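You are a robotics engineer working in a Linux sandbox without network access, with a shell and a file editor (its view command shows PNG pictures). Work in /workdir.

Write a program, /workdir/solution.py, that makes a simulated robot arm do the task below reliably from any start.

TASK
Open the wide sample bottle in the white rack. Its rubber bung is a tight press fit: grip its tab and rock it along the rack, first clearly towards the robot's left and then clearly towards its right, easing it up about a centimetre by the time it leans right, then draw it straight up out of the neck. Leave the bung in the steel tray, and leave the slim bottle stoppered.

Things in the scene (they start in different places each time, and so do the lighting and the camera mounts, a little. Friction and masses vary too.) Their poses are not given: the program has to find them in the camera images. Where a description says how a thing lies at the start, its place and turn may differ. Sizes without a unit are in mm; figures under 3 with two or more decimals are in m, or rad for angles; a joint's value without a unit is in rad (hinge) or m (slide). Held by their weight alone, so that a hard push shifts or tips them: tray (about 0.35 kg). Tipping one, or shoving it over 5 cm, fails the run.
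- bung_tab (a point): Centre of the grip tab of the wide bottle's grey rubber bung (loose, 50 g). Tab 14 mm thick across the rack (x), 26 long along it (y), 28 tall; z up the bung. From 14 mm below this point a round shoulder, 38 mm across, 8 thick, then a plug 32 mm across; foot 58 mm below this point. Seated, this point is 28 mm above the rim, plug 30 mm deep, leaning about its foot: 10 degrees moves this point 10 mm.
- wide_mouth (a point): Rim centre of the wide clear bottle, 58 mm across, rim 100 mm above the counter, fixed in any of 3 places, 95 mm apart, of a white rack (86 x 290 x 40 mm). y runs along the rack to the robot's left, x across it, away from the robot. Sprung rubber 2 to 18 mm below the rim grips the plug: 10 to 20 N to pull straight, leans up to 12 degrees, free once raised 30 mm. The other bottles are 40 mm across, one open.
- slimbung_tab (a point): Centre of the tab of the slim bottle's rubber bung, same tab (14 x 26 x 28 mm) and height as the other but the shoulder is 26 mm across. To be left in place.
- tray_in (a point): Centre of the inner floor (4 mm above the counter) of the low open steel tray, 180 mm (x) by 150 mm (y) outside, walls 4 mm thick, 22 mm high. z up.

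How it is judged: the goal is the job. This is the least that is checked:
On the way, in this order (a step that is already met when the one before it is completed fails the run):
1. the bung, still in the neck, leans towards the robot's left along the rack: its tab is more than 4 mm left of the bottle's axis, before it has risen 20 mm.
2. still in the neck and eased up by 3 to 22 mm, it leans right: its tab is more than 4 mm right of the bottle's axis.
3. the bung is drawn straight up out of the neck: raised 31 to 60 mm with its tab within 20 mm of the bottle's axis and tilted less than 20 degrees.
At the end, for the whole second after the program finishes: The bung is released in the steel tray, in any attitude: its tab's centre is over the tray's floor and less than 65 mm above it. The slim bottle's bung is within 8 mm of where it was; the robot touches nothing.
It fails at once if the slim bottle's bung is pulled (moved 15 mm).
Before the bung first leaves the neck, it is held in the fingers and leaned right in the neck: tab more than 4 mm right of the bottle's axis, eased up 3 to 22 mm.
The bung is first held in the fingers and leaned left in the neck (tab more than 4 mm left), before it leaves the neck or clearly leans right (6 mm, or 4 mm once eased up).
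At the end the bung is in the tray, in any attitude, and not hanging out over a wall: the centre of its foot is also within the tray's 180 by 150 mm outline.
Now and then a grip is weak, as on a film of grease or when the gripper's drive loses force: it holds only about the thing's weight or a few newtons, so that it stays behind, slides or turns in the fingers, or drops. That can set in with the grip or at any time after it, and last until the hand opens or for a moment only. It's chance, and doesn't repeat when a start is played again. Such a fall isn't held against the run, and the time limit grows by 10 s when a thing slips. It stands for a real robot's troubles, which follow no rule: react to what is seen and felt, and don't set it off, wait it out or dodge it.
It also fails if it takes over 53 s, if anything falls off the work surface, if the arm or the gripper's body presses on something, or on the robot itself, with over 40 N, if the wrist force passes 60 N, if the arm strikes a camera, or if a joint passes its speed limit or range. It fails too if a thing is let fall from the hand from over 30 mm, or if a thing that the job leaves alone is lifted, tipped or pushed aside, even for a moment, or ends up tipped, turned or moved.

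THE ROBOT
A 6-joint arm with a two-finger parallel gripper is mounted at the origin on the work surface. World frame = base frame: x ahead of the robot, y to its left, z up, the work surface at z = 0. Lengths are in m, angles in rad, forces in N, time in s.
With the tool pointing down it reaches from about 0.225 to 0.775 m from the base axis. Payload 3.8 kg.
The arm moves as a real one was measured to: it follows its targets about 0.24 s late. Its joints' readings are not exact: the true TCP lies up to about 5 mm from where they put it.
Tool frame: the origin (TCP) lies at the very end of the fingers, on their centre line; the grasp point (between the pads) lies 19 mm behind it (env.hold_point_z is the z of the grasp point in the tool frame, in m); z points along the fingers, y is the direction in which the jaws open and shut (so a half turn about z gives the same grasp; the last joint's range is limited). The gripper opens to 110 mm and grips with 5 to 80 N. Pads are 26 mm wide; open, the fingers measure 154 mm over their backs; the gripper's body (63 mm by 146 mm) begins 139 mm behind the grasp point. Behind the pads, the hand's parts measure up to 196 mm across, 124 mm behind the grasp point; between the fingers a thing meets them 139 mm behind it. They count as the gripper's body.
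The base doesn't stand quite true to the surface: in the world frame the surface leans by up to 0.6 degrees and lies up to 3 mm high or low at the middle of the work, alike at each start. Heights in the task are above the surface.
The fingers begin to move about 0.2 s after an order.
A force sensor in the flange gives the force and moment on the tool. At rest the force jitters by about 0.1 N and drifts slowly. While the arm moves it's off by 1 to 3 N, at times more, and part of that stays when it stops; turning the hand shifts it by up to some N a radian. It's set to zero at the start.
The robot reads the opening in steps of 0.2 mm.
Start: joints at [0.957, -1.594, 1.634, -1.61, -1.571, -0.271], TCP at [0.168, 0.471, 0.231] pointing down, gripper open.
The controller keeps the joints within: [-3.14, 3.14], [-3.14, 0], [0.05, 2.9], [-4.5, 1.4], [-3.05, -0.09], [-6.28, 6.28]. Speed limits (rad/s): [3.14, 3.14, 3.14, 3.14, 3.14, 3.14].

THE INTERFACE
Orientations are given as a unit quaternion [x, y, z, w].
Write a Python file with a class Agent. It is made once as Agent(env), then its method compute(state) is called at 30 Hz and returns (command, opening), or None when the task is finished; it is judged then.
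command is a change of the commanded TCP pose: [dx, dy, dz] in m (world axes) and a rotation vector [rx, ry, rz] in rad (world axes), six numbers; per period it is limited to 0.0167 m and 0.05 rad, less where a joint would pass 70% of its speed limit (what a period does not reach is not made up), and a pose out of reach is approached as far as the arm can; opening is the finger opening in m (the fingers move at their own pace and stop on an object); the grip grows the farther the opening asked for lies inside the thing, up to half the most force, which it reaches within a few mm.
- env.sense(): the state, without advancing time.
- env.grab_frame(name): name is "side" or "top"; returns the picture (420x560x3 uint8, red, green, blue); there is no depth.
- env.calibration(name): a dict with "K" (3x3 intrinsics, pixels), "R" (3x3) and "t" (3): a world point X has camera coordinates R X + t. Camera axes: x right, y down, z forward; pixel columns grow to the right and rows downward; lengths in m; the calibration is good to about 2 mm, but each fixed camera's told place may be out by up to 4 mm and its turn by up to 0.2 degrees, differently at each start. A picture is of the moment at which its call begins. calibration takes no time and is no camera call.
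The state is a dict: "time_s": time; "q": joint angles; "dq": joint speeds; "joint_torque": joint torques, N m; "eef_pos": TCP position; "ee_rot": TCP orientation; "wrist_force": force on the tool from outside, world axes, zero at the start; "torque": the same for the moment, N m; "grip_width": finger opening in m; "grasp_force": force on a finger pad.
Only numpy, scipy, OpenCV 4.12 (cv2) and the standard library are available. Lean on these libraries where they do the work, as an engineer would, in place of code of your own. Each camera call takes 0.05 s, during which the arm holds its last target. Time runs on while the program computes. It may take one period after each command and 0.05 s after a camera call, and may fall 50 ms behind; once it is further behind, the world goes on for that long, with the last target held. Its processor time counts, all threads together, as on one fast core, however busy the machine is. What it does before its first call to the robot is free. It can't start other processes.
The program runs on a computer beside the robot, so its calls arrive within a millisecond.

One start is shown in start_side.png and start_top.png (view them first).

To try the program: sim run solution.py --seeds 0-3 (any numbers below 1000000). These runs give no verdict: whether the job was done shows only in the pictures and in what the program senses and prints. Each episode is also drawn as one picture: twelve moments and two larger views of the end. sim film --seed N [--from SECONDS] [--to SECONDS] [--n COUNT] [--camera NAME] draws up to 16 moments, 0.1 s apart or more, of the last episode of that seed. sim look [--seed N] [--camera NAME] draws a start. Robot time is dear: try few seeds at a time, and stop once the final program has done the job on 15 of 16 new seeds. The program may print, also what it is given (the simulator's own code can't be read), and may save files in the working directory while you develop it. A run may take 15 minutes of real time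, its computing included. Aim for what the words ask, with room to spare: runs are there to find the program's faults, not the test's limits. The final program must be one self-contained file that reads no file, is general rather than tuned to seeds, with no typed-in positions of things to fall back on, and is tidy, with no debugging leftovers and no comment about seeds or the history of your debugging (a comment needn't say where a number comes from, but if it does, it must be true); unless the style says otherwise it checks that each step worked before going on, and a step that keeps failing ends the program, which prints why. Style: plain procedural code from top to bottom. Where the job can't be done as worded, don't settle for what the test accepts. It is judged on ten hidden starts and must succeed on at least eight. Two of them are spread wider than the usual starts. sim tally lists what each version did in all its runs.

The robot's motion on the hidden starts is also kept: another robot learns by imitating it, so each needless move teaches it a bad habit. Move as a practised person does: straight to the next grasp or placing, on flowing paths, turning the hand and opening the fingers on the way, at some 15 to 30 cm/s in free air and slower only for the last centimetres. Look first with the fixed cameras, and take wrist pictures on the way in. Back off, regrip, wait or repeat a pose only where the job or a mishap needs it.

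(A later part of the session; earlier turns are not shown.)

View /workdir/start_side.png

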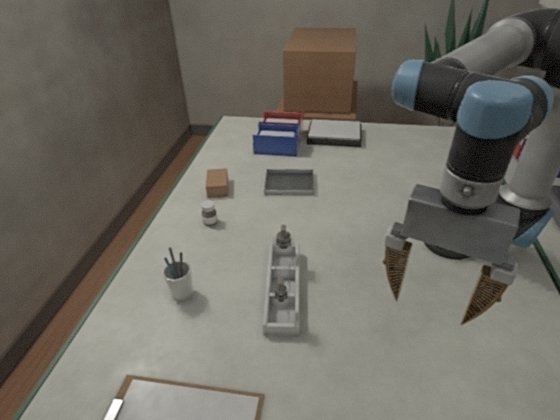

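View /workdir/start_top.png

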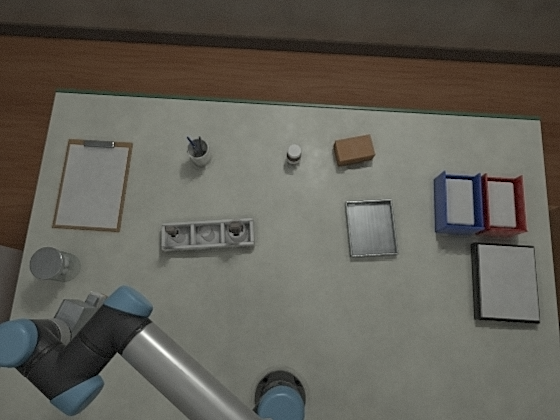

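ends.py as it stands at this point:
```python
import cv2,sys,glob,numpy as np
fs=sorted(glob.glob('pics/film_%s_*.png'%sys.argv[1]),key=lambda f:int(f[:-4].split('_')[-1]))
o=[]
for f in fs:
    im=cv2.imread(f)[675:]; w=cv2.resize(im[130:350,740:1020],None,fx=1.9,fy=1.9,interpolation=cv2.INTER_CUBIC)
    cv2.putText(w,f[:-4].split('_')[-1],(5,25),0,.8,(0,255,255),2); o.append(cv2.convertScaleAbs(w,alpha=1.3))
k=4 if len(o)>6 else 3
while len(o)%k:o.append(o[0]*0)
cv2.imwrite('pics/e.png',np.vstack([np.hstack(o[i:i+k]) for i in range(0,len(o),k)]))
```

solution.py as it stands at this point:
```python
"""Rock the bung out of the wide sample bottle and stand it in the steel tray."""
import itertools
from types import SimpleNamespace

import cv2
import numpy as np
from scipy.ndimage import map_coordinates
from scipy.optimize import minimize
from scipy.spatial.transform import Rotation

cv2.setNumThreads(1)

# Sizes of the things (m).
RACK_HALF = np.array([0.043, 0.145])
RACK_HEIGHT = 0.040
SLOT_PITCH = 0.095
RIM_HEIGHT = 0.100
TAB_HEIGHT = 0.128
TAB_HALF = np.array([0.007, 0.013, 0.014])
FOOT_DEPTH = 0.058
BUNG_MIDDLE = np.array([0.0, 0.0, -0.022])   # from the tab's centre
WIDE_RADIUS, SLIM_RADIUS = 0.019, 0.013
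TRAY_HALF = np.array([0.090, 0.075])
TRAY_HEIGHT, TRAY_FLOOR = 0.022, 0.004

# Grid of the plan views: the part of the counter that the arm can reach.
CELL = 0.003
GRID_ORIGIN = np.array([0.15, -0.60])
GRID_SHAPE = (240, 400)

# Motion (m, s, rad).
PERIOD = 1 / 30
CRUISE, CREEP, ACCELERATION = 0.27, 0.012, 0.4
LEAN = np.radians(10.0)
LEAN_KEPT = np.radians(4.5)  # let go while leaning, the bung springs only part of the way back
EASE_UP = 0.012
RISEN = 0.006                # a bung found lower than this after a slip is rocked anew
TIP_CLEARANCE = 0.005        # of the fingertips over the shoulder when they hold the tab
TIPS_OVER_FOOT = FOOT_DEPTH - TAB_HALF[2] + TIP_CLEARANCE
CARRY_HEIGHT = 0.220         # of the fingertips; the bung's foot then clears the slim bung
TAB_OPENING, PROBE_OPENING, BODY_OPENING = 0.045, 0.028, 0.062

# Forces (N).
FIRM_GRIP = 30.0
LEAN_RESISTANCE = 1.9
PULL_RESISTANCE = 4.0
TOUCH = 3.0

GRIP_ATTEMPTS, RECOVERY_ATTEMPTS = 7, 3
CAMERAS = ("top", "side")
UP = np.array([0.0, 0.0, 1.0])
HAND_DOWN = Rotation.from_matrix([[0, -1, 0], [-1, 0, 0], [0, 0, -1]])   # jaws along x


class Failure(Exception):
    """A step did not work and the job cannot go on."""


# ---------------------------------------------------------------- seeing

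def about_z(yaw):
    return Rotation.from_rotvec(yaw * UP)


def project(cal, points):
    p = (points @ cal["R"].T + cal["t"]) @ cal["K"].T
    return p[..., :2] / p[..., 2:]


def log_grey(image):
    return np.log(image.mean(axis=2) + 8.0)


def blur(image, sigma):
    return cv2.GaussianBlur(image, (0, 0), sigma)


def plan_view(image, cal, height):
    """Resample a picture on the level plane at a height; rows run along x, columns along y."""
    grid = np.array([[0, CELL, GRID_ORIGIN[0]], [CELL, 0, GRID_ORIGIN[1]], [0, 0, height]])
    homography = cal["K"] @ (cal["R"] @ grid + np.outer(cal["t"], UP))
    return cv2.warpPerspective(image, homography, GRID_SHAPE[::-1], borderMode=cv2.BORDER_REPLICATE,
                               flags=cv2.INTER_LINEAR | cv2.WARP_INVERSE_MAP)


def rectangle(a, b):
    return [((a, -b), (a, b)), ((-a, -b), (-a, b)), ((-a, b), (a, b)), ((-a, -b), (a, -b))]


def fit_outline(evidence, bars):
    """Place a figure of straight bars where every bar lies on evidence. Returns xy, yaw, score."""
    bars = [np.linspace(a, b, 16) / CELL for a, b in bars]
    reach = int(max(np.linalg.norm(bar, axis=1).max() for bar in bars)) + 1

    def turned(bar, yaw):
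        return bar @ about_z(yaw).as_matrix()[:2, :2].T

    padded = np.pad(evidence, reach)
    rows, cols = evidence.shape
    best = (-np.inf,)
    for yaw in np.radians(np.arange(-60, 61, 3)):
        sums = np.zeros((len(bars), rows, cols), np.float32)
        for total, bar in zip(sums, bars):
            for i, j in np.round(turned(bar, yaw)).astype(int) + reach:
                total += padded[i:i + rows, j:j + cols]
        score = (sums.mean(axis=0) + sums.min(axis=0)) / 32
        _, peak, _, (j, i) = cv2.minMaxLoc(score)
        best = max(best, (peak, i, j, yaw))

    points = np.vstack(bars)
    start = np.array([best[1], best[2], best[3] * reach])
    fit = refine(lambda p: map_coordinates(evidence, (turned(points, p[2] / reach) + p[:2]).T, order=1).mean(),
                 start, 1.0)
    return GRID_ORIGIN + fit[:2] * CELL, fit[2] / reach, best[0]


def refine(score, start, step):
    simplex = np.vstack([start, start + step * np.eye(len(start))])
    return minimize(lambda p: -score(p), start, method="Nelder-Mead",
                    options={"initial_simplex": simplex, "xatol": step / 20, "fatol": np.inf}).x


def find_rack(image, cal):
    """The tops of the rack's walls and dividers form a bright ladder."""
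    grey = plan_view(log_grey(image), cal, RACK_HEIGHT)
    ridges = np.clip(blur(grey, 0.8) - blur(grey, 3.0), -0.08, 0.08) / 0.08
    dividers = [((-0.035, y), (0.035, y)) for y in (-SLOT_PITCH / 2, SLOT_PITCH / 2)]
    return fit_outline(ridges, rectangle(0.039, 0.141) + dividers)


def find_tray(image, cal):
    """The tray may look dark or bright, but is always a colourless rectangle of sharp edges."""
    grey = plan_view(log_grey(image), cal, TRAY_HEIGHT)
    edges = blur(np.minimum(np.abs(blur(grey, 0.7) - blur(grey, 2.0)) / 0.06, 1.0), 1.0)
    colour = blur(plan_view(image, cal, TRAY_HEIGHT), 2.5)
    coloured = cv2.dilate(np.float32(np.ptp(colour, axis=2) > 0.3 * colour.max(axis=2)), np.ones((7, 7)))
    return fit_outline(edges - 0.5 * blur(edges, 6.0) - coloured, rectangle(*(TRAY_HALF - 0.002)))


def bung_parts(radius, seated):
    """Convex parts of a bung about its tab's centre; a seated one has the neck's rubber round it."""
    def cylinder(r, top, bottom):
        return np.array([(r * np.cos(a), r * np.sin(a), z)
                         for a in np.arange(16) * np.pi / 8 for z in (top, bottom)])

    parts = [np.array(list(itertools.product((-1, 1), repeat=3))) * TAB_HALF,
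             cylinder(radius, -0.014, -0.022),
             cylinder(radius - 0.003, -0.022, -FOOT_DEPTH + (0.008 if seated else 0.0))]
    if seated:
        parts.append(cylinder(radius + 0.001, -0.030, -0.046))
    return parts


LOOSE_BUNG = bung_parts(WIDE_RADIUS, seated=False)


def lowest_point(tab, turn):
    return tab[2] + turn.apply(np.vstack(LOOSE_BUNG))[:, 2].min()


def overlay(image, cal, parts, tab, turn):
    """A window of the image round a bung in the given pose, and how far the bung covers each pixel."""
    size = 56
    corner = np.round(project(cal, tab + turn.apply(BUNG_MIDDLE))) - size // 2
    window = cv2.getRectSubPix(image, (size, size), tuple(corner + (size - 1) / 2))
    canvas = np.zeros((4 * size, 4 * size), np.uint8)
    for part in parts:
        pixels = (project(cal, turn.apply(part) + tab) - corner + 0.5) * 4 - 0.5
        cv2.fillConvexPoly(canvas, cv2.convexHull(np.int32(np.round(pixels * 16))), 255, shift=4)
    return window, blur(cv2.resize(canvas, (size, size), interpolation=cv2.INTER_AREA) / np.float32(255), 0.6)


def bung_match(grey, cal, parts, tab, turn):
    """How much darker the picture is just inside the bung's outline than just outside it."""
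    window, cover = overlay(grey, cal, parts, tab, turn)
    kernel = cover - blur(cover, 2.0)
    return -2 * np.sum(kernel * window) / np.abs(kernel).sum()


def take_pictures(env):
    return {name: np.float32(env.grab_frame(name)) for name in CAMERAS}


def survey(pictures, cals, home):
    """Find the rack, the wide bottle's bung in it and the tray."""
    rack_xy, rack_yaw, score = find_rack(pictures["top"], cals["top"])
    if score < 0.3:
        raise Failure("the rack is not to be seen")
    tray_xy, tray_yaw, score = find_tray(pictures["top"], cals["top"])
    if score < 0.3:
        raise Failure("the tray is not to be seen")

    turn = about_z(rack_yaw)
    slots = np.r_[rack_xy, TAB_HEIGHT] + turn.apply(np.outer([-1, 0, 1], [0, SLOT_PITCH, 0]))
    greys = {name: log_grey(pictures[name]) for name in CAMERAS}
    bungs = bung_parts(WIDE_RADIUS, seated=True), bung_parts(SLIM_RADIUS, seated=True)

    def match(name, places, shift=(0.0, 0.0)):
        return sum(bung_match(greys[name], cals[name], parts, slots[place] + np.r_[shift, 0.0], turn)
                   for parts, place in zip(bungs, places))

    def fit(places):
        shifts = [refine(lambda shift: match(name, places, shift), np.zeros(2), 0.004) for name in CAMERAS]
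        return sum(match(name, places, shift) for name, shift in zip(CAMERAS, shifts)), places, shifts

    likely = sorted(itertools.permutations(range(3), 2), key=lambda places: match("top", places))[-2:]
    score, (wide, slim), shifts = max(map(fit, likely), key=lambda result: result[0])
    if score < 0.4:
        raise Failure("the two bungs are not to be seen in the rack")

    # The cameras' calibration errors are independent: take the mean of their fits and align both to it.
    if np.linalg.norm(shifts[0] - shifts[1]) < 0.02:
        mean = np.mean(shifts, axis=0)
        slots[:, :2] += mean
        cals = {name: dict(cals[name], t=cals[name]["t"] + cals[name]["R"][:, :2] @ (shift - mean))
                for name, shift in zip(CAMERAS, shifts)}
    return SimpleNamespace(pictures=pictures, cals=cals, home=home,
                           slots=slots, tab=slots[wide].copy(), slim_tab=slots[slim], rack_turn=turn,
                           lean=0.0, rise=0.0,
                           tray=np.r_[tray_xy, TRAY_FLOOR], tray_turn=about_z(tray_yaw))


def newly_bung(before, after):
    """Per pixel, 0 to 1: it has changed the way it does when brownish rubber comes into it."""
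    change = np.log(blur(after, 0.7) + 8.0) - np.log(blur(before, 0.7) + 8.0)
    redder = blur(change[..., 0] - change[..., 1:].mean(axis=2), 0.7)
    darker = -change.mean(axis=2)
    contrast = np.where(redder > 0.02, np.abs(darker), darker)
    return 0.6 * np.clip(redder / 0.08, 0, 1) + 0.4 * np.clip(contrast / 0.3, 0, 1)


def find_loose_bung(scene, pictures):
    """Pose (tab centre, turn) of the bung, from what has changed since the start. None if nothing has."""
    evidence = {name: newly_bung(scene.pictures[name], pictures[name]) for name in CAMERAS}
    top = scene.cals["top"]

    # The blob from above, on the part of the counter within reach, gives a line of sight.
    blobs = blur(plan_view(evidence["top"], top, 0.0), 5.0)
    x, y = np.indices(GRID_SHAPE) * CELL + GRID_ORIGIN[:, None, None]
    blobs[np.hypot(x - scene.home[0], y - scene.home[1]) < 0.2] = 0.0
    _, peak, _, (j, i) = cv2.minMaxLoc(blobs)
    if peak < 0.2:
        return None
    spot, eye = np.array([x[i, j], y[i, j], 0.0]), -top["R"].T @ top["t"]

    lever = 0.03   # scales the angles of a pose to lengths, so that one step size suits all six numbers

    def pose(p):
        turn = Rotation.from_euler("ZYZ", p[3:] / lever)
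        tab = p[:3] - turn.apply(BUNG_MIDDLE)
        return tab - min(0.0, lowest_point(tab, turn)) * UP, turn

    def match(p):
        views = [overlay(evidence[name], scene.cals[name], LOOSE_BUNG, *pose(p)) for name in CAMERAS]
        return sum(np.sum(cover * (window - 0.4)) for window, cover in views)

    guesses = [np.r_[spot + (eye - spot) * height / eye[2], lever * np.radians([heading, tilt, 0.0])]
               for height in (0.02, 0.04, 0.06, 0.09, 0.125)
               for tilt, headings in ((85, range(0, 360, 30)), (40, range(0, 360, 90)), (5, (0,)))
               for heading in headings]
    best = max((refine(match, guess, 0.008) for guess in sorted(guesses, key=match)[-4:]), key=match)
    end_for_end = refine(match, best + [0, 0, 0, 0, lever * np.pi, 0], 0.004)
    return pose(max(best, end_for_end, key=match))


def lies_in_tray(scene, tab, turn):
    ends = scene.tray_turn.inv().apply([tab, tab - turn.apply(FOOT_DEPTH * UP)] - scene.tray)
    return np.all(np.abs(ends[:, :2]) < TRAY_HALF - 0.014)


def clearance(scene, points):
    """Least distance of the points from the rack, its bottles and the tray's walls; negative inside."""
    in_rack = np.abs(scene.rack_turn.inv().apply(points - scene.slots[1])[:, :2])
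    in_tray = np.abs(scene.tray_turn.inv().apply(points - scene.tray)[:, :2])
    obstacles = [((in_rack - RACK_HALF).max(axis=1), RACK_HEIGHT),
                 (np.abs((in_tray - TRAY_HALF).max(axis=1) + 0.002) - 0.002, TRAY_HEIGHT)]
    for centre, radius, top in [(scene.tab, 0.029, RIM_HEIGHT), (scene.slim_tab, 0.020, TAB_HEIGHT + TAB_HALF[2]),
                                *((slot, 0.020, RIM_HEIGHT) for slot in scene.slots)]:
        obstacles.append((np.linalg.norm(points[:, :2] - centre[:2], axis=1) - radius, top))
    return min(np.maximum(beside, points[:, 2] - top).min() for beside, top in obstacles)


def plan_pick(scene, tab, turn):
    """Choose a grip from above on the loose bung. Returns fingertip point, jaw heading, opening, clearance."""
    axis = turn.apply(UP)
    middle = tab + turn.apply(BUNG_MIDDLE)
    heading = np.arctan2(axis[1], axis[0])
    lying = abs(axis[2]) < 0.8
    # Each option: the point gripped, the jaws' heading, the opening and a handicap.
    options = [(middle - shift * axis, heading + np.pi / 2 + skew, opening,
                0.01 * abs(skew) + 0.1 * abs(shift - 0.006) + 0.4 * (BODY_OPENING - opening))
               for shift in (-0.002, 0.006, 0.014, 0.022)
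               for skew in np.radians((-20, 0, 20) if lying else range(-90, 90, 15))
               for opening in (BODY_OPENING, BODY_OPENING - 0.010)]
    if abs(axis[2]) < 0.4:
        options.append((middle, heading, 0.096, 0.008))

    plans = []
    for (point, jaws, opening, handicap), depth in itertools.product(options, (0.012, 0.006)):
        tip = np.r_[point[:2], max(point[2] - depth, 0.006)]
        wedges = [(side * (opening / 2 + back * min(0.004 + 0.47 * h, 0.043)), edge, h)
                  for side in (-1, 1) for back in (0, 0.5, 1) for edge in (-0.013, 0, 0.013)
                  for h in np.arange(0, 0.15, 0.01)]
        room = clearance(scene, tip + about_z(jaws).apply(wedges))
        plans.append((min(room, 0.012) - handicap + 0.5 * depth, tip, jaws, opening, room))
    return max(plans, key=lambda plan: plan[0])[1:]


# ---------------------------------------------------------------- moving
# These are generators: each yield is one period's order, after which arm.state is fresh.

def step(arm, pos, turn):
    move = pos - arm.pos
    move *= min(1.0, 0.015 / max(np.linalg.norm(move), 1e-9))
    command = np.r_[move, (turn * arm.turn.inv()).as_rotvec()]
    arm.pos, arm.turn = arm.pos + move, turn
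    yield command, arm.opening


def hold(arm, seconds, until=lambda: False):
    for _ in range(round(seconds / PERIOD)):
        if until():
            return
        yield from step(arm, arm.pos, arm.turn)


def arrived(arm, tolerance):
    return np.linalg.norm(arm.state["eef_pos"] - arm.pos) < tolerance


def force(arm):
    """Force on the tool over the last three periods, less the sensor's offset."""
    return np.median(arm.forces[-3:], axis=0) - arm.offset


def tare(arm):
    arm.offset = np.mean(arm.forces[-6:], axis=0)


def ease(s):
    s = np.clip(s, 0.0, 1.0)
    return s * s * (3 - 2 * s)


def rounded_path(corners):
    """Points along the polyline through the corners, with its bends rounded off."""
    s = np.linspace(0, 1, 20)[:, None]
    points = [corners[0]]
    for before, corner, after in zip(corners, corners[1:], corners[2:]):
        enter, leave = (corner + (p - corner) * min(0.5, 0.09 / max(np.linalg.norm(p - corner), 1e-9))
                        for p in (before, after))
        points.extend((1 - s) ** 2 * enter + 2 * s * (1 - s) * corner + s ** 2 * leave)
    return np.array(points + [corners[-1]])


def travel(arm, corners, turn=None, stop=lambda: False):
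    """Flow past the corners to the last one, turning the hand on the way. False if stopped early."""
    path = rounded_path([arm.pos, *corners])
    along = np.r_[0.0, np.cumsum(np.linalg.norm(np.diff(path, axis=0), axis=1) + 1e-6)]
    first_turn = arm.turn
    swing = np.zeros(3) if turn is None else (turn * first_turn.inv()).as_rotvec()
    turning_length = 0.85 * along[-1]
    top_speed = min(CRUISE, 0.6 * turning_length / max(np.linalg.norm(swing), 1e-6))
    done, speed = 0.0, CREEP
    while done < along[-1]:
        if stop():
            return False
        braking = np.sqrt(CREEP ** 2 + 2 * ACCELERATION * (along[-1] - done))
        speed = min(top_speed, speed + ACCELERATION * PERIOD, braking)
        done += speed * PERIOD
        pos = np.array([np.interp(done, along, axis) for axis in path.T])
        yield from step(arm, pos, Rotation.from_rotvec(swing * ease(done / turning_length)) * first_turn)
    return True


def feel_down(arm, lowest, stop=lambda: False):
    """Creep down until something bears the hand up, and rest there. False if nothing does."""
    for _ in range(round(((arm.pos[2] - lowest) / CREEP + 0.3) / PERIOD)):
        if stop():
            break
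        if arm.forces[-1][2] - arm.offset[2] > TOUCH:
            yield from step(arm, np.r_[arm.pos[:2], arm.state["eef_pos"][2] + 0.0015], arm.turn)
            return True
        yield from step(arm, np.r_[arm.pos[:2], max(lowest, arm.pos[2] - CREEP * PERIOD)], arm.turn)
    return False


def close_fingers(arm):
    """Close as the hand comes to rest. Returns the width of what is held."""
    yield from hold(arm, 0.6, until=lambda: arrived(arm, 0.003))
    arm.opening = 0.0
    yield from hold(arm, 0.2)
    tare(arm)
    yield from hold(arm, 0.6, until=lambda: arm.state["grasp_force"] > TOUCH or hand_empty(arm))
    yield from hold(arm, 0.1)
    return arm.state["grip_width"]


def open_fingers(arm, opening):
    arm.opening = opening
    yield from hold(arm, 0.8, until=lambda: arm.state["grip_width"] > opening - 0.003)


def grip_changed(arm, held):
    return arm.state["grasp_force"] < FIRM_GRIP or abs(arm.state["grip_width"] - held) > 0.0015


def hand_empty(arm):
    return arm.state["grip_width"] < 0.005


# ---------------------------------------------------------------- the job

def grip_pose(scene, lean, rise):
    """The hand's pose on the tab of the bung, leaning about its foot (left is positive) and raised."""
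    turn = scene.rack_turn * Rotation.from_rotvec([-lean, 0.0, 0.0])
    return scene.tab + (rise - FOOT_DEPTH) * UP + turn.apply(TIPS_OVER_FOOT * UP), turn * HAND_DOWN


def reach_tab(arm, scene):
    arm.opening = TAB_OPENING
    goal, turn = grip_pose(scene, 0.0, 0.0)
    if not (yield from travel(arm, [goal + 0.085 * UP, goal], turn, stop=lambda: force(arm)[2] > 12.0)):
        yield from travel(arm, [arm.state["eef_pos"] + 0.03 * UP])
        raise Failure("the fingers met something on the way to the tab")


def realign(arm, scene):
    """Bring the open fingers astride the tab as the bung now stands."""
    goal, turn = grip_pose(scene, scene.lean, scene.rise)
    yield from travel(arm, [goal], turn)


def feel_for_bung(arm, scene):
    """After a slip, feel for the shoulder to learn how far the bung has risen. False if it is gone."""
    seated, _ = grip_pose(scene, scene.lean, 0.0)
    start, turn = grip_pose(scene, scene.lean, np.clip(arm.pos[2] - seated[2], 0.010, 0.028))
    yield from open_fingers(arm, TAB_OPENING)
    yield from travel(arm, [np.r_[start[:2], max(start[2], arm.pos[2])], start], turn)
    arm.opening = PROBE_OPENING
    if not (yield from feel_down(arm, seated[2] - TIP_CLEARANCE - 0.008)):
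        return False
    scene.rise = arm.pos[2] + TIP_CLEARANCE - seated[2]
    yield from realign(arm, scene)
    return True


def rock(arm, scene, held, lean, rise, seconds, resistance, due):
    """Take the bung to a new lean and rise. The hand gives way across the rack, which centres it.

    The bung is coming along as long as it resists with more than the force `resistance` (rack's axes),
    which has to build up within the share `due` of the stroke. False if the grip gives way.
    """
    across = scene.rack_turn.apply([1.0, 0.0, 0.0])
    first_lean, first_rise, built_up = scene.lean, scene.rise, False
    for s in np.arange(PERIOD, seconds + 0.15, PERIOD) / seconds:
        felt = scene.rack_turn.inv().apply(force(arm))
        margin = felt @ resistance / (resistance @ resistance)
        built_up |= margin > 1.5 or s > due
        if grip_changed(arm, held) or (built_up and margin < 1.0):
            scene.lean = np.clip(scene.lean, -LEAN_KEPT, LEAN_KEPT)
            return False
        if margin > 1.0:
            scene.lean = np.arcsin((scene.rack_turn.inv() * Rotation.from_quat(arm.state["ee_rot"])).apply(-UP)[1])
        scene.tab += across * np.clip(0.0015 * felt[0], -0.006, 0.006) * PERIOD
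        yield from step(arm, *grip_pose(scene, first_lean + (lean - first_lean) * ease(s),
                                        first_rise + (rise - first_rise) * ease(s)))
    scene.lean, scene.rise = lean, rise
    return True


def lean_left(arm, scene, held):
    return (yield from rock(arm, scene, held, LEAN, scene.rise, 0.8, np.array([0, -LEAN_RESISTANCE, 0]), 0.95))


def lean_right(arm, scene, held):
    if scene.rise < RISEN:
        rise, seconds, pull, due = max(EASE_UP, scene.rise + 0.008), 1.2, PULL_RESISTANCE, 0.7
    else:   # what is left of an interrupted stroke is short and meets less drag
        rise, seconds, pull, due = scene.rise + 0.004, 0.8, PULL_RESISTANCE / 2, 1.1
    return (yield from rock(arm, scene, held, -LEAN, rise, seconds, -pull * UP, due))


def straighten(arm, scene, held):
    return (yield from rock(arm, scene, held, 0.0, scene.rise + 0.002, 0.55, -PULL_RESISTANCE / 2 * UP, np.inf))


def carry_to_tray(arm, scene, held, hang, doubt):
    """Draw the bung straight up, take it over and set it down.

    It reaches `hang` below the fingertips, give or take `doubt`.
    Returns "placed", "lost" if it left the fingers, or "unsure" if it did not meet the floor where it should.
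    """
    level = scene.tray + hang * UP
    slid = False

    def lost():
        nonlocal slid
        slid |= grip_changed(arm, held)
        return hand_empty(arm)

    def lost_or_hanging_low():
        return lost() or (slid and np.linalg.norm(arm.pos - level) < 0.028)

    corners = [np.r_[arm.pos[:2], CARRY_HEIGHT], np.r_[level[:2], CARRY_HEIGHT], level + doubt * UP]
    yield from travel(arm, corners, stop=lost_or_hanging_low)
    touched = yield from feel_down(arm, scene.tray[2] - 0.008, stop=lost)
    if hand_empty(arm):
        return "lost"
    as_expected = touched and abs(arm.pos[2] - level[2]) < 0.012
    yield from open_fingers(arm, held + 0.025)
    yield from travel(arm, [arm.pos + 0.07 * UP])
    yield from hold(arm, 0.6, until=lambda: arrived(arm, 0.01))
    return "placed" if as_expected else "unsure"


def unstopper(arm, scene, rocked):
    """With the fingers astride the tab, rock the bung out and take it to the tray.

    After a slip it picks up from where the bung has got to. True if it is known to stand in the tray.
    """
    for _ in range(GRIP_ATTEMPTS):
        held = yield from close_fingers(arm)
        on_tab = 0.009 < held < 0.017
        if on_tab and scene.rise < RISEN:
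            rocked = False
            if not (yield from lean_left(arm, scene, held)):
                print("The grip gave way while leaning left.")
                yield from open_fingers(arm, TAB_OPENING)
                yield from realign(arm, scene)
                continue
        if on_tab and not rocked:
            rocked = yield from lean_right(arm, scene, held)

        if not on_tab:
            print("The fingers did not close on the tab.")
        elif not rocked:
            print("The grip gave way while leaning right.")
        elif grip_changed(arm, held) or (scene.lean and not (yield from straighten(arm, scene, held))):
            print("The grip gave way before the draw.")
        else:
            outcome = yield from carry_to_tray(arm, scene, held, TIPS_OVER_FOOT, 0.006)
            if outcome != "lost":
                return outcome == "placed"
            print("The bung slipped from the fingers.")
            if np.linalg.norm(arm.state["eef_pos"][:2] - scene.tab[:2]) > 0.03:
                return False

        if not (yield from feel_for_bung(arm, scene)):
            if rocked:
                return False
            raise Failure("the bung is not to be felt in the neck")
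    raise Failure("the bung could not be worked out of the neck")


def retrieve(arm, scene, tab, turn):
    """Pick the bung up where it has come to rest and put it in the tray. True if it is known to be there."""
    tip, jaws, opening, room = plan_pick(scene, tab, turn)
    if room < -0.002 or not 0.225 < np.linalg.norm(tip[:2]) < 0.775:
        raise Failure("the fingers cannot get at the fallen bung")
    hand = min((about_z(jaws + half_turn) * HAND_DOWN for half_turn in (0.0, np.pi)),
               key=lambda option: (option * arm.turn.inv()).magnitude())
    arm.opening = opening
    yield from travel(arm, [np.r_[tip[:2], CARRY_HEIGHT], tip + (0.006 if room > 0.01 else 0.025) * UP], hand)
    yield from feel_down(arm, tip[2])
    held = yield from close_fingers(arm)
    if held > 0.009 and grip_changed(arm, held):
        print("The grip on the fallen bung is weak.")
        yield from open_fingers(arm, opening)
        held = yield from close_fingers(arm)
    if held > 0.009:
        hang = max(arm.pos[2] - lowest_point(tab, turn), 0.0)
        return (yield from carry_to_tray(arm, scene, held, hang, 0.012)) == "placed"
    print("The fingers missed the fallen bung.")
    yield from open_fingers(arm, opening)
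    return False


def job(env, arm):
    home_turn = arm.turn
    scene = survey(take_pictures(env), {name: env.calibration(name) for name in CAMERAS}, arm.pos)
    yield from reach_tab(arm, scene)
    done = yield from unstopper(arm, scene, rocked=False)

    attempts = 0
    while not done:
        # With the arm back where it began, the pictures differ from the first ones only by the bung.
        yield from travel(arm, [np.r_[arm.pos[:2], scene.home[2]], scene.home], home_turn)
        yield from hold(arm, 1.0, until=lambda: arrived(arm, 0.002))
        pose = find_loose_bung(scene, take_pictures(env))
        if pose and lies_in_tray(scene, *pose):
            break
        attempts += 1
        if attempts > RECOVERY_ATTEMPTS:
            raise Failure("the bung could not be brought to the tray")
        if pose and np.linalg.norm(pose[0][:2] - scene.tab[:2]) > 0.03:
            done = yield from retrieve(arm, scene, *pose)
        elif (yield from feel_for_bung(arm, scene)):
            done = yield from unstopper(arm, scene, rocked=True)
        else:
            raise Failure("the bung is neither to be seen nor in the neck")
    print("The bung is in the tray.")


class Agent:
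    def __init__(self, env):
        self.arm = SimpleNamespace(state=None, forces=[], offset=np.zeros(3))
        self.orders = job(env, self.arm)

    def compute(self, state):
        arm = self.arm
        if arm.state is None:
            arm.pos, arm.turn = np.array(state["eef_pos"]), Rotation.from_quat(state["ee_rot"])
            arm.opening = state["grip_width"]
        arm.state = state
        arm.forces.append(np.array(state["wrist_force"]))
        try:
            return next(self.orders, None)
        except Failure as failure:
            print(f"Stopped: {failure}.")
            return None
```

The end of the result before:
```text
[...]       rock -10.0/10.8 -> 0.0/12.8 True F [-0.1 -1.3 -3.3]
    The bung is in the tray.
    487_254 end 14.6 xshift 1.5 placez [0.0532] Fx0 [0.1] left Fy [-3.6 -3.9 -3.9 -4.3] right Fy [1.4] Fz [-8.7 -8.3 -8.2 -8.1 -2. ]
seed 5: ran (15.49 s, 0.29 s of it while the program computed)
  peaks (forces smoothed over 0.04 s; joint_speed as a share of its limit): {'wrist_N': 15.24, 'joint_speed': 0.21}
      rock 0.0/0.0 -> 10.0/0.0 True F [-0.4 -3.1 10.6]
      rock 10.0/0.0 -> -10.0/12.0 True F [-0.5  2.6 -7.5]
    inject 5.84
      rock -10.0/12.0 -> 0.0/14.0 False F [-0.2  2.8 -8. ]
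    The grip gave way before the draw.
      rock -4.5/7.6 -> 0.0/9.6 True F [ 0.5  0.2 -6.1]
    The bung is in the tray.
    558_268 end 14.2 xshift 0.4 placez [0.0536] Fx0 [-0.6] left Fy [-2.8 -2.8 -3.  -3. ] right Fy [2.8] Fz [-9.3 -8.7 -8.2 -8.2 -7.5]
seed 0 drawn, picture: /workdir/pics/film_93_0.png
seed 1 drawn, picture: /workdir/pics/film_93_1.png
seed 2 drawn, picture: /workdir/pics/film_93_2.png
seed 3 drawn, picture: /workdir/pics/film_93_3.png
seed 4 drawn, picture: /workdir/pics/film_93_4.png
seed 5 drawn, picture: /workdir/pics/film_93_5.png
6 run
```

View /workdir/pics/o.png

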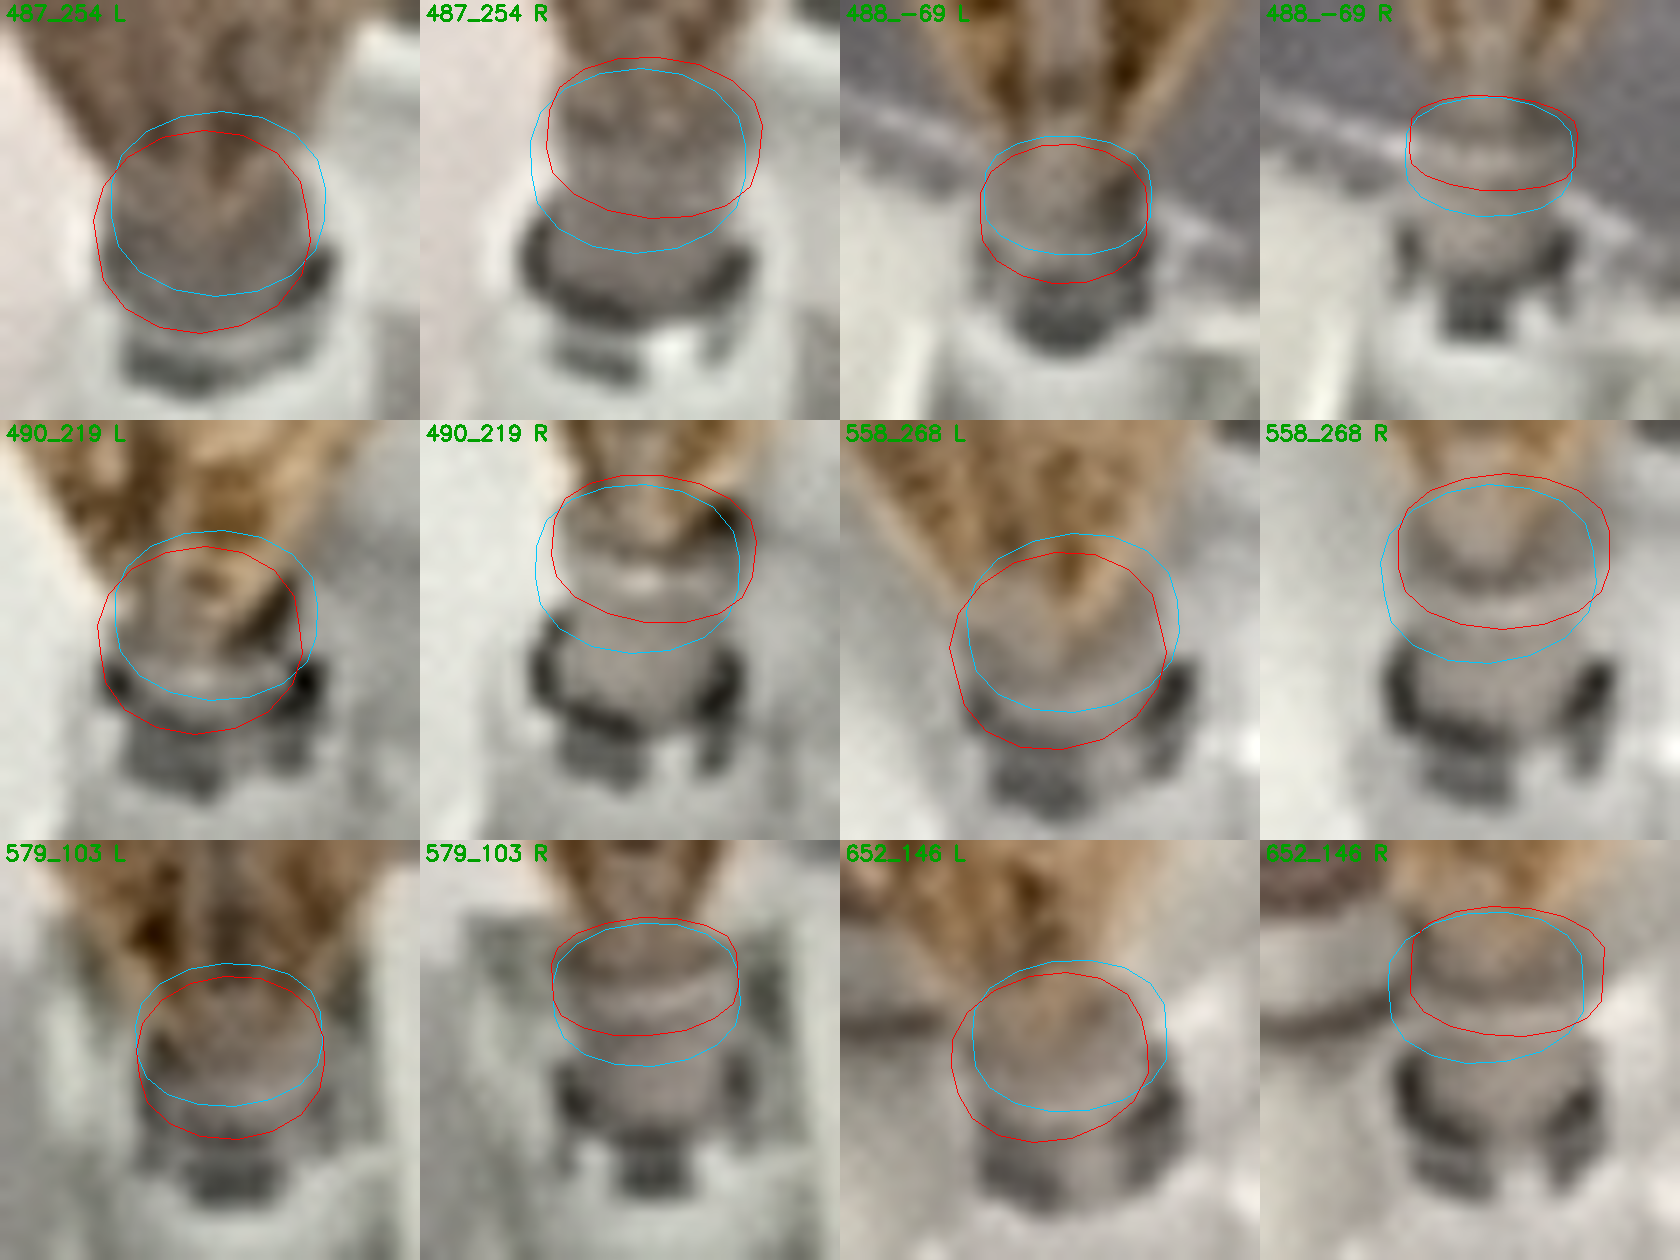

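```bash
cd /workdir; python3 - <<'E'
s=open('solution.py').read()
s=s.replace('''    return (yield from rock(arm, scene, held, LEAN, scene.rise, 0.8, np.array([0, -LEAN_RESISTANCE, 0]), 0.95))
''','''    rise = max(scene.rise, 0.001)   # makes room for the edge of the foot, which dips
    return (yield from rock(arm, scene, held, LEAN, rise, 0.8, np.array([0, -LEAN_RESISTANCE, 0]), 0.95))
''')
s=s.replace("scene.rise + 0.002, 0.55, -PULL_RESISTANCE / 2 * UP","scene.rise + 0.003, 0.55, -PULL_RESISTANCE / 4 * UP")
open('solution.py','w').write(s)
E
sim run solution.py --seeds 2000-2007 | grep -v -e printed | sed 's/peaks (.*): //'
```

```text
seed 2000: ran (12.92 s, 0.19 s of it while the program computed)
  {'wrist_N': 13.79, 'joint_speed': 0.23}
    The bung is in the tray.
seed 2001: ran (12.63 s, 0.3 s of it while the program computed)
  {'wrist_N': 14.89, 'joint_speed': 0.3}
    The bung is in the tray.
seed 2002: ran (13.27 s, 0.31 s of it while the program computed)
  {'wrist_N': 10.17, 'joint_speed': 0.24}
    The grip gave way while leaning left.
    The bung is in the tray.
seed 2003: ran (12.7 s, 0.33 s of it while the program computed)
  {'wrist_N': 14.25, 'joint_speed': 0.34}
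    The bung is in the tray.
seed 2004: ran (15.72 s, 0.26 s of it while the program computed)
  {'wrist_N': 11.01, 'joint_speed': 0.32}
    The grip gave way before the draw.
    The bung is in the tray.
seed 2005: ran (12.59 s, 0.29 s of it while the program computed)
  {'wrist_N': 9.67, 'joint_speed': 0.33}
    The bung is in the tray.
seed 2006: ran (12.96 s, 0.23 s of it while the program computed)
  {'wrist_N': 13.42, 'joint_speed': 0.23}
    The bung is in the tray.
seed 2007: ran (12.82 s, 0.28 s of it while the program computed)
  {'wrist_N': 14.32, 'joint_speed': 0.31}
    The bung is in the tray.
seed 2000 drawn, picture: /workdir/pics/film_101_2000.png
seed 2001 drawn, picture: /workdir/pics/film_101_2001.png
seed 2002 drawn, picture: /workdir/pics/film_101_2002.png
seed 2003 drawn, picture: /workdir/pics/film_101_2003.png
seed 2004 drawn, picture: /workdir/pics/film_101_2004.png
seed 2005 drawn, picture: /workdir/pics/film_101_2005.png
seed 2006 drawn, picture: /workdir/pics/film_101_2006.png
seed 2007 drawn, picture: /workdir/pics/film_101_2007.png
8 run
```

```bash
cd /workdir; sim run solution.py --seeds 2008-2015 | grep -v -e printed | sed 's/peaks (.*): //'; sed -i "s/'pics\/film_%s_\*.png'%sys.argv\[1\]/'pics\/film_*_20[01][0-9].png'/" ends.py; python3 ends.py; sim tally | tail -8
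```

View /workdir/pics/e.png

```text
seed 2008: ran (12.37 s, 0.27 s of it while the program computed)
  {'wrist_N': 11.34, 'joint_speed': 0.2}
    The bung is in the tray.
seed 2009: ran (12.77 s, 0.28 s of it while the program computed)
  {'wrist_N': 16.94, 'joint_speed': 0.26}
    The bung is in the tray.
seed 2010: ran (12.2 s, 0.17 s of it while the program computed)
  {'wrist_N': 11.49, 'joint_speed': 0.23}
    The bung is in the tray.
seed 2011: ran (12.52 s, 0.26 s of it while the program computed)
  {'wrist_N': 15.14, 'joint_speed': 0.22}
    The bung is in the tray.
seed 2012: ran (12.43 s, 0.27 s of it while the program computed)
  {'wrist_N': 9.24, 'joint_speed': 0.28}
    The bung is in the tray.
seed 2013: ran (12.97 s, 0.28 s of it while the program computed)
  {'wrist_N': 13.73, 'joint_speed': 0.3}
    The bung is in the tray.
seed 2014: ran (12.67 s, 0.28 s of it while the program computed)
  {'wrist_N': 10.59, 'joint_speed': 0.28}
    The bung is in the tray.
seed 2015: ran (12.82 s, 0.28 s of it while the program computed)
  {'wrist_N': 11.71, 'joint_speed': 0.37}
    The bung is in the tray.
seed 2008 drawn, picture: /workdir/pics/film_109_2008.png
seed 2009 drawn, picture: /workdir/pics/film_109_2009.png
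seed 2010 drawn, picture: /workdir/pics/film_109_2010.png
seed 2011 drawn, picture: /workdir/pics/film_109_2011.png
seed 2012 drawn, picture: /workdir/pics/film_109_2012.png
seed 2013 drawn, picture: /workdir/pics/film_109_2013.png
seed 2014 drawn, picture: /workdir/pics/film_109_2014.png
seed 2015 drawn, picture: /workdir/pics/film_109_2015.png
8 run
version 5, dev.py: 10 runs, on seeds 6-15; peak wrist force 17 N, highest fall 144 mm, largest shift of a thing to be left alone 0 mm
version 6, dev.py: 6 runs, on seeds 10-15; peak wrist force 16 N, highest fall 136 mm, largest shift of a thing to be left alone 0 mm
version 7, dev.py: 6 runs, on seeds 0-5; peak wrist force 17 N, highest fall 0 mm, largest shift of a thing to be left alone 0 mm
version 8, dev.py: 6 runs, on seeds 0-5; peak wrist force 17 N, highest fall 0 mm, largest shift of a thing to be left alone 0 mm
version 9, dev2.py: 1 runs, on seeds 14; peak wrist force 13 N, highest fall 0 mm, largest shift of a thing to be left alone 0 mm
version 10, dev2.py: 2 runs, on seeds 3-4; peak wrist force 16 N, highest fall 0 mm, largest shift of a thing to be left alone 0 mm
version 11, dev.py: 6 runs, on seeds 0-5; peak wrist force 17 N, highest fall 0 mm, largest shift of a thing to be left alone 0 mm
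version 12, solution.py as it stands: 16 runs, on seeds 2000-2015; peak wrist force 17 N, highest fall 0 mm, largest shift of a thing to be left alone 0 mm
```

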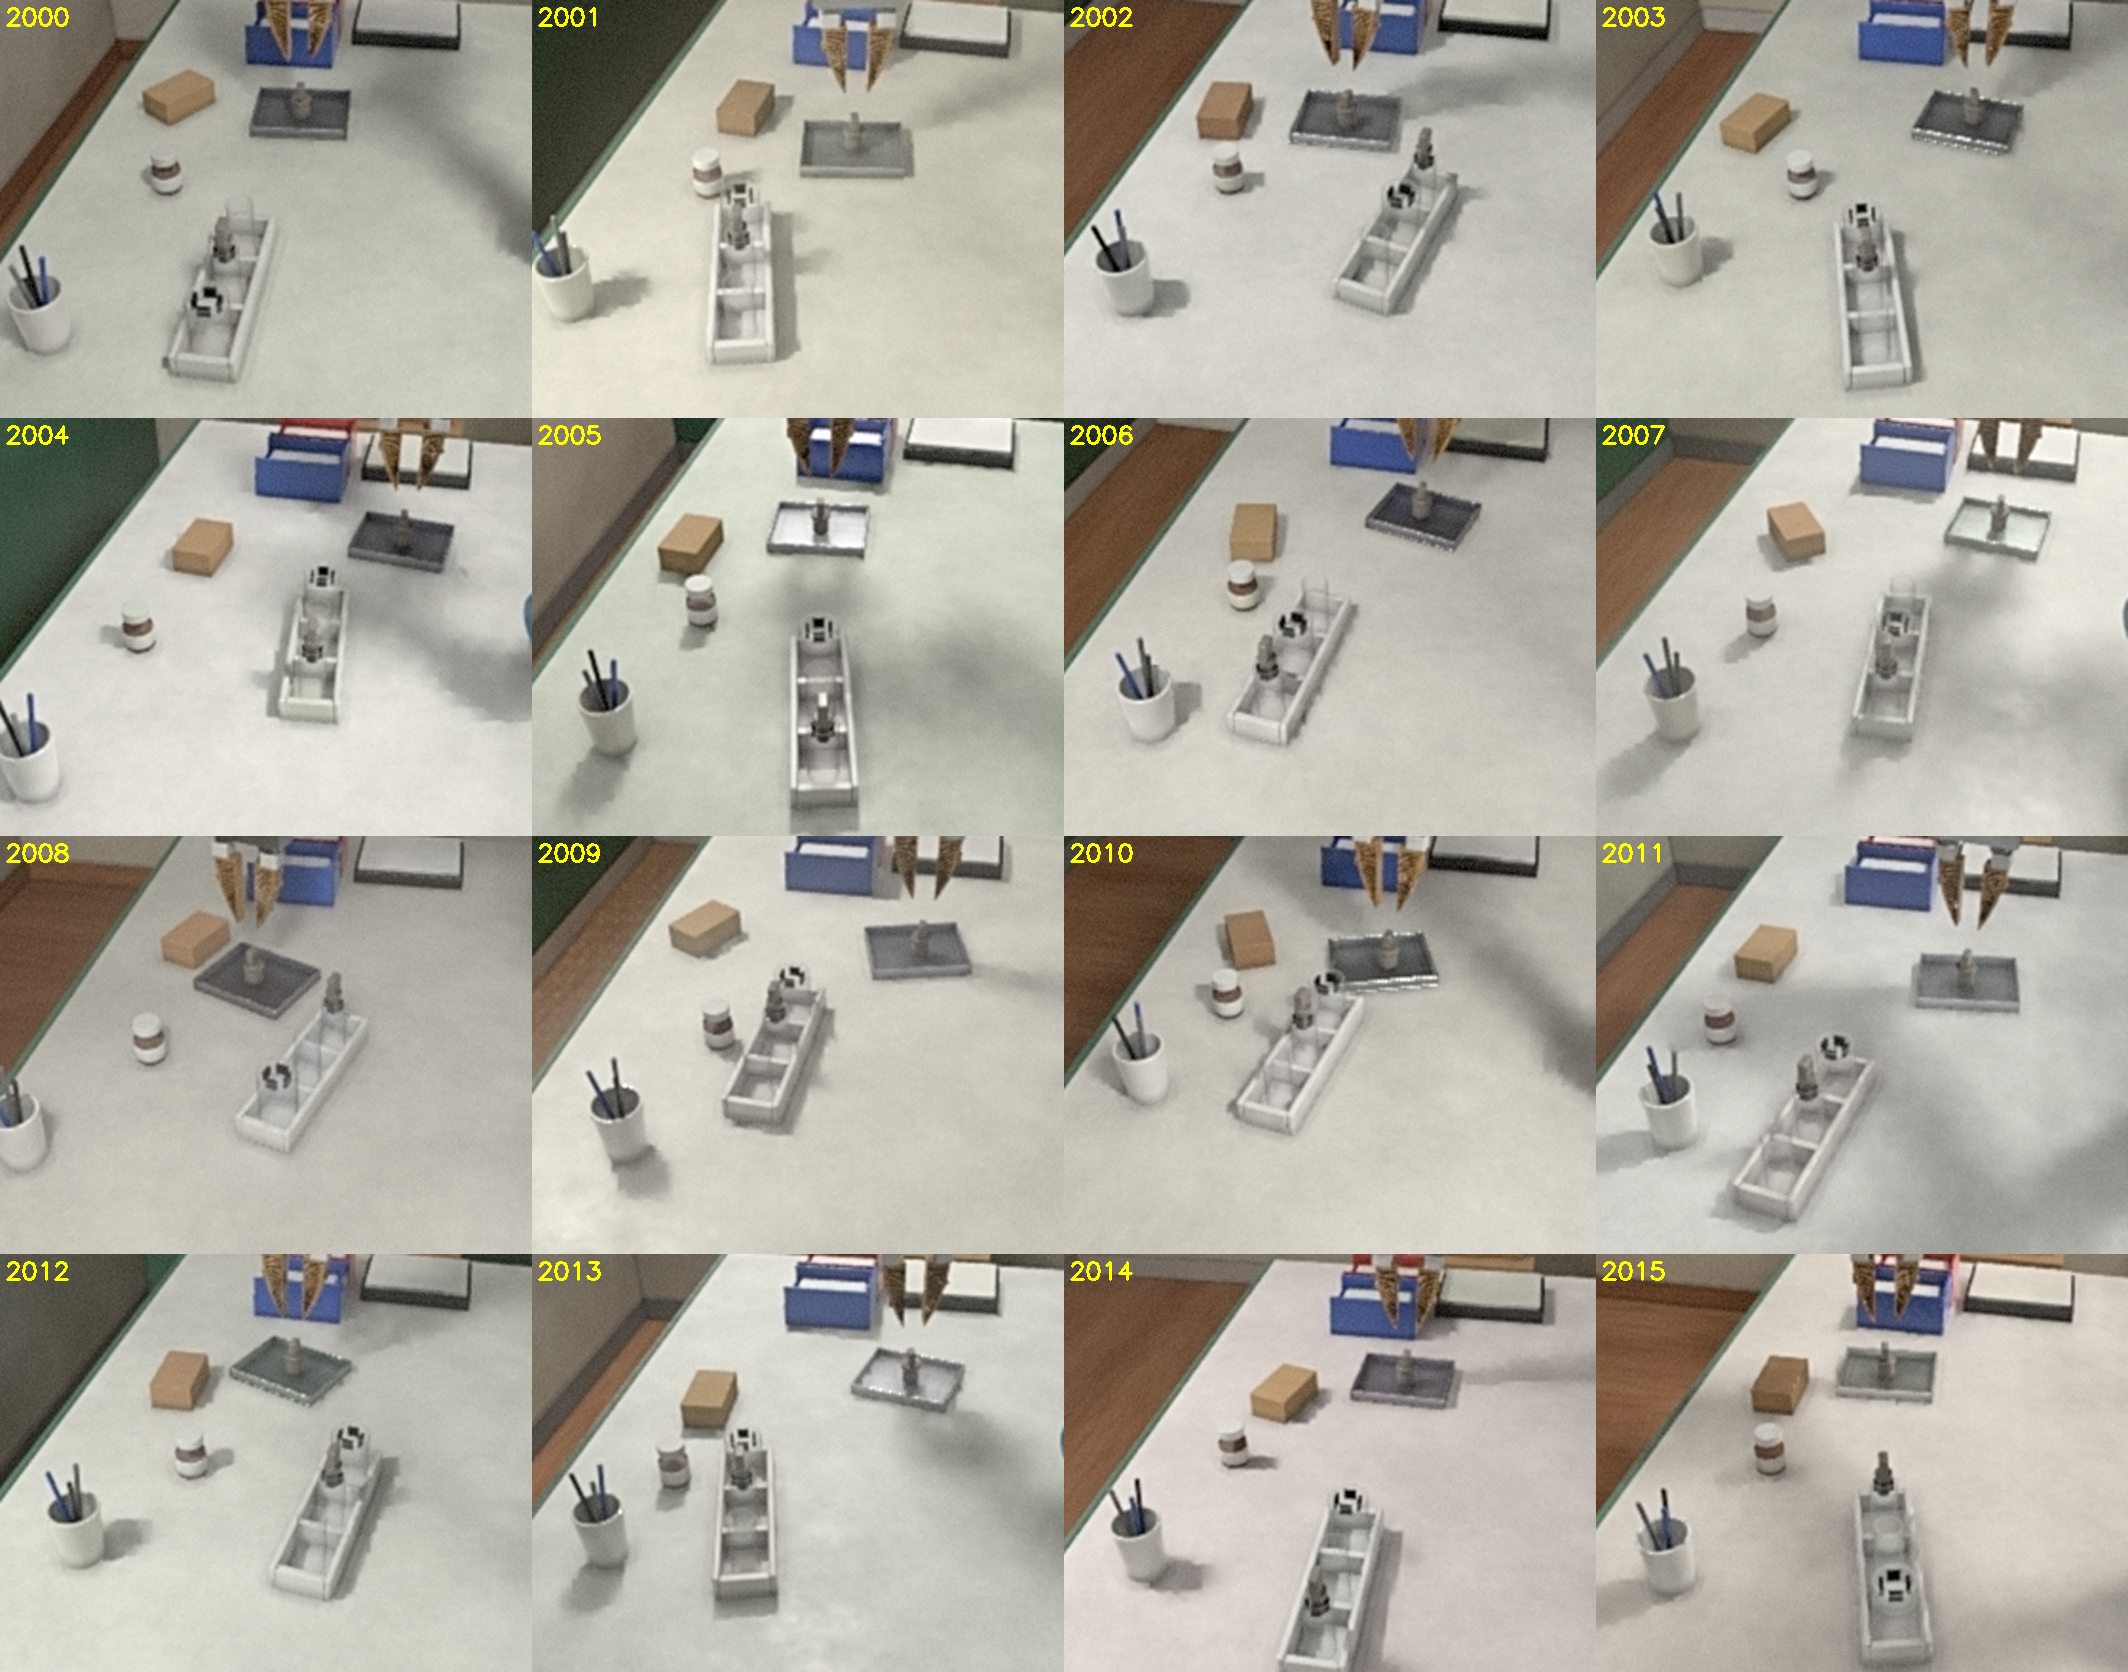

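```bash
cd /workdir; sed -n '/^def grip_pose/,/^def carry_to_tray/p;/^def job/,/^class Agent/p' solution.py; grep -n -i -E "seed|debug|open\(|pickle|grip_point" solution.py; awk 'length>120' solution.py; mkdir -p /tmp/dev; mv data data0 drops drops2 logs lean*.pkl cap.py dev*.py e1.py ends.py f0.py f1.py l.py mk.py p[1-4].py ph.py sb.py v.py vis.py z.py /tmp/dev; ls
```

```text
def grip_pose(scene, lean, rise):
    """The hand's pose on the tab of the bung, leaning about its foot (left is positive) and raised."""
    turn = scene.rack_turn * Rotation.from_rotvec([-lean, 0.0, 0.0])
    return scene.tab + (rise - FOOT_DEPTH) * UP + turn.apply(TIPS_OVER_FOOT * UP), turn * HAND_DOWN


def reach_tab(arm, scene):
    arm.opening = TAB_OPENING
    goal, turn = grip_pose(scene, 0.0, 0.0)
    if not (yield from travel(arm, [goal + 0.085 * UP, goal], turn, stop=lambda: force(arm)[2] > 12.0)):
        yield from travel(arm, [arm.state["eef_pos"] + 0.03 * UP])
        raise Failure("the fingers met something on the way to the tab")


def realign(arm, scene):
    """Bring the open fingers astride the tab as the bung now stands."""
    goal, turn = grip_pose(scene, scene.lean, scene.rise)
    yield from travel(arm, [goal], turn)


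def feel_for_bung(arm, scene):
    """After a slip, feel for the shoulder to learn how far the bung has risen. False if it is gone."""
    seated, _ = grip_pose(scene, scene.lean, 0.0)
    start, turn = grip_pose(scene, scene.lean, np.clip(arm.pos[2] - seated[2], 0.010, 0.028))
    yield from open_fingers(arm, TAB_OPENING)
    yield from travel(arm, [np.r_[start[:2], max(start[2], arm.pos[2])], start], turn)
    arm.opening = PROBE_OPENING
    if not (yield from feel_down(arm, seated[2] - TIP_CLEARANCE - 0.008)):
        return False
    scene.rise = arm.pos[2] + TIP_CLEARANCE - seated[2]
    yield from realign(arm, scene)
    return True


def rock(arm, scene, held, lean, rise, seconds, resistance, due):
    """Take the bung to a new lean and rise. The hand gives way across the rack, which centres it.

    The bung is coming along as long as it resists with more than the force `resistance` (rack's axes),
    which has to build up within the share `due` of the stroke. False if the grip gives way.
    """
    across = scene.rack_turn.apply([1.0, 0.0, 0.0])
    first_lean, first_rise, built_up = scene.lean, scene.rise, False
    for s in np.arange(PERIOD, seconds + 0.15, PERIOD) / seconds:
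        felt = scene.rack_turn.inv().apply(force(arm))
        margin = felt @ resistance / (resistance @ resistance)
        built_up |= margin > 1.5 or s > due
        if grip_changed(arm, held) or (built_up and margin < 1.0):
            scene.lean = np.clip(scene.lean, -LEAN_KEPT, LEAN_KEPT)
            return False
        if margin > 1.0:
            scene.lean = np.arcsin((scene.rack_turn.inv() * Rotation.from_quat(arm.state["ee_rot"])).apply(-UP)[1])
        scene.tab += across * np.clip(0.0015 * felt[0], -0.006, 0.006) * PERIOD
        yield from step(arm, *grip_pose(scene, first_lean + (lean - first_lean) * ease(s),
                                        first_rise + (rise - first_rise) * ease(s)))
    scene.lean, scene.rise = lean, rise
    return True


def lean_left(arm, scene, held):
    rise = max(scene.rise, 0.001)   # makes room for the edge of the foot, which dips
    return (yield from rock(arm, scene, held, LEAN, rise, 0.8, np.array([0, -LEAN_RESISTANCE, 0]), 0.95))


def lean_right(arm, scene, held):
    if scene.rise < RISEN:
        rise, seconds, pull, due = max(EASE_UP, scene.rise + 0.008), 1.2, PULL_RESISTANCE, 0.7
    else:   # what is left of an interrupted stroke is short and meets less drag
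        rise, seconds, pull, due = scene.rise + 0.004, 0.8, PULL_RESISTANCE / 2, 1.1
    return (yield from rock(arm, scene, held, -LEAN, rise, seconds, -pull * UP, due))


def straighten(arm, scene, held):
    return (yield from rock(arm, scene, held, 0.0, scene.rise + 0.003, 0.55, -PULL_RESISTANCE / 4 * UP, np.inf))


def carry_to_tray(arm, scene, held, hang, doubt):
def job(env, arm):
    home_turn = arm.turn
    scene = survey(take_pictures(env), {name: env.calibration(name) for name in CAMERAS}, arm.pos)
    yield from reach_tab(arm, scene)
    done = yield from unstopper(arm, scene, rocked=False)

    attempts = 0
    while not done:
        # With the arm back where it began, the pictures differ from the first ones only by the bung.
        yield from travel(arm, [np.r_[arm.pos[:2], scene.home[2]], scene.home], home_turn)
        yield from hold(arm, 1.0, until=lambda: arrived(arm, 0.002))
        pose = find_loose_bung(scene, take_pictures(env))
        if pose and lies_in_tray(scene, *pose):
            break
        attempts += 1
        if attempts > RECOVERY_ATTEMPTS:
            raise Failure("the bung could not be brought to the tray")
        if pose and np.linalg.norm(pose[0][:2] - scene.tab[:2]) > 0.03:
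            done = yield from retrieve(arm, scene, *pose)
        elif (yield from feel_for_bung(arm, scene)):
            done = yield from unstopper(arm, scene, rocked=True)
        else:
            raise Failure("the bung is neither to be seen nor in the neck")
    print("The bung is in the tray.")


class Agent:
pics
solution.py
start_side.png
start_top.png
```

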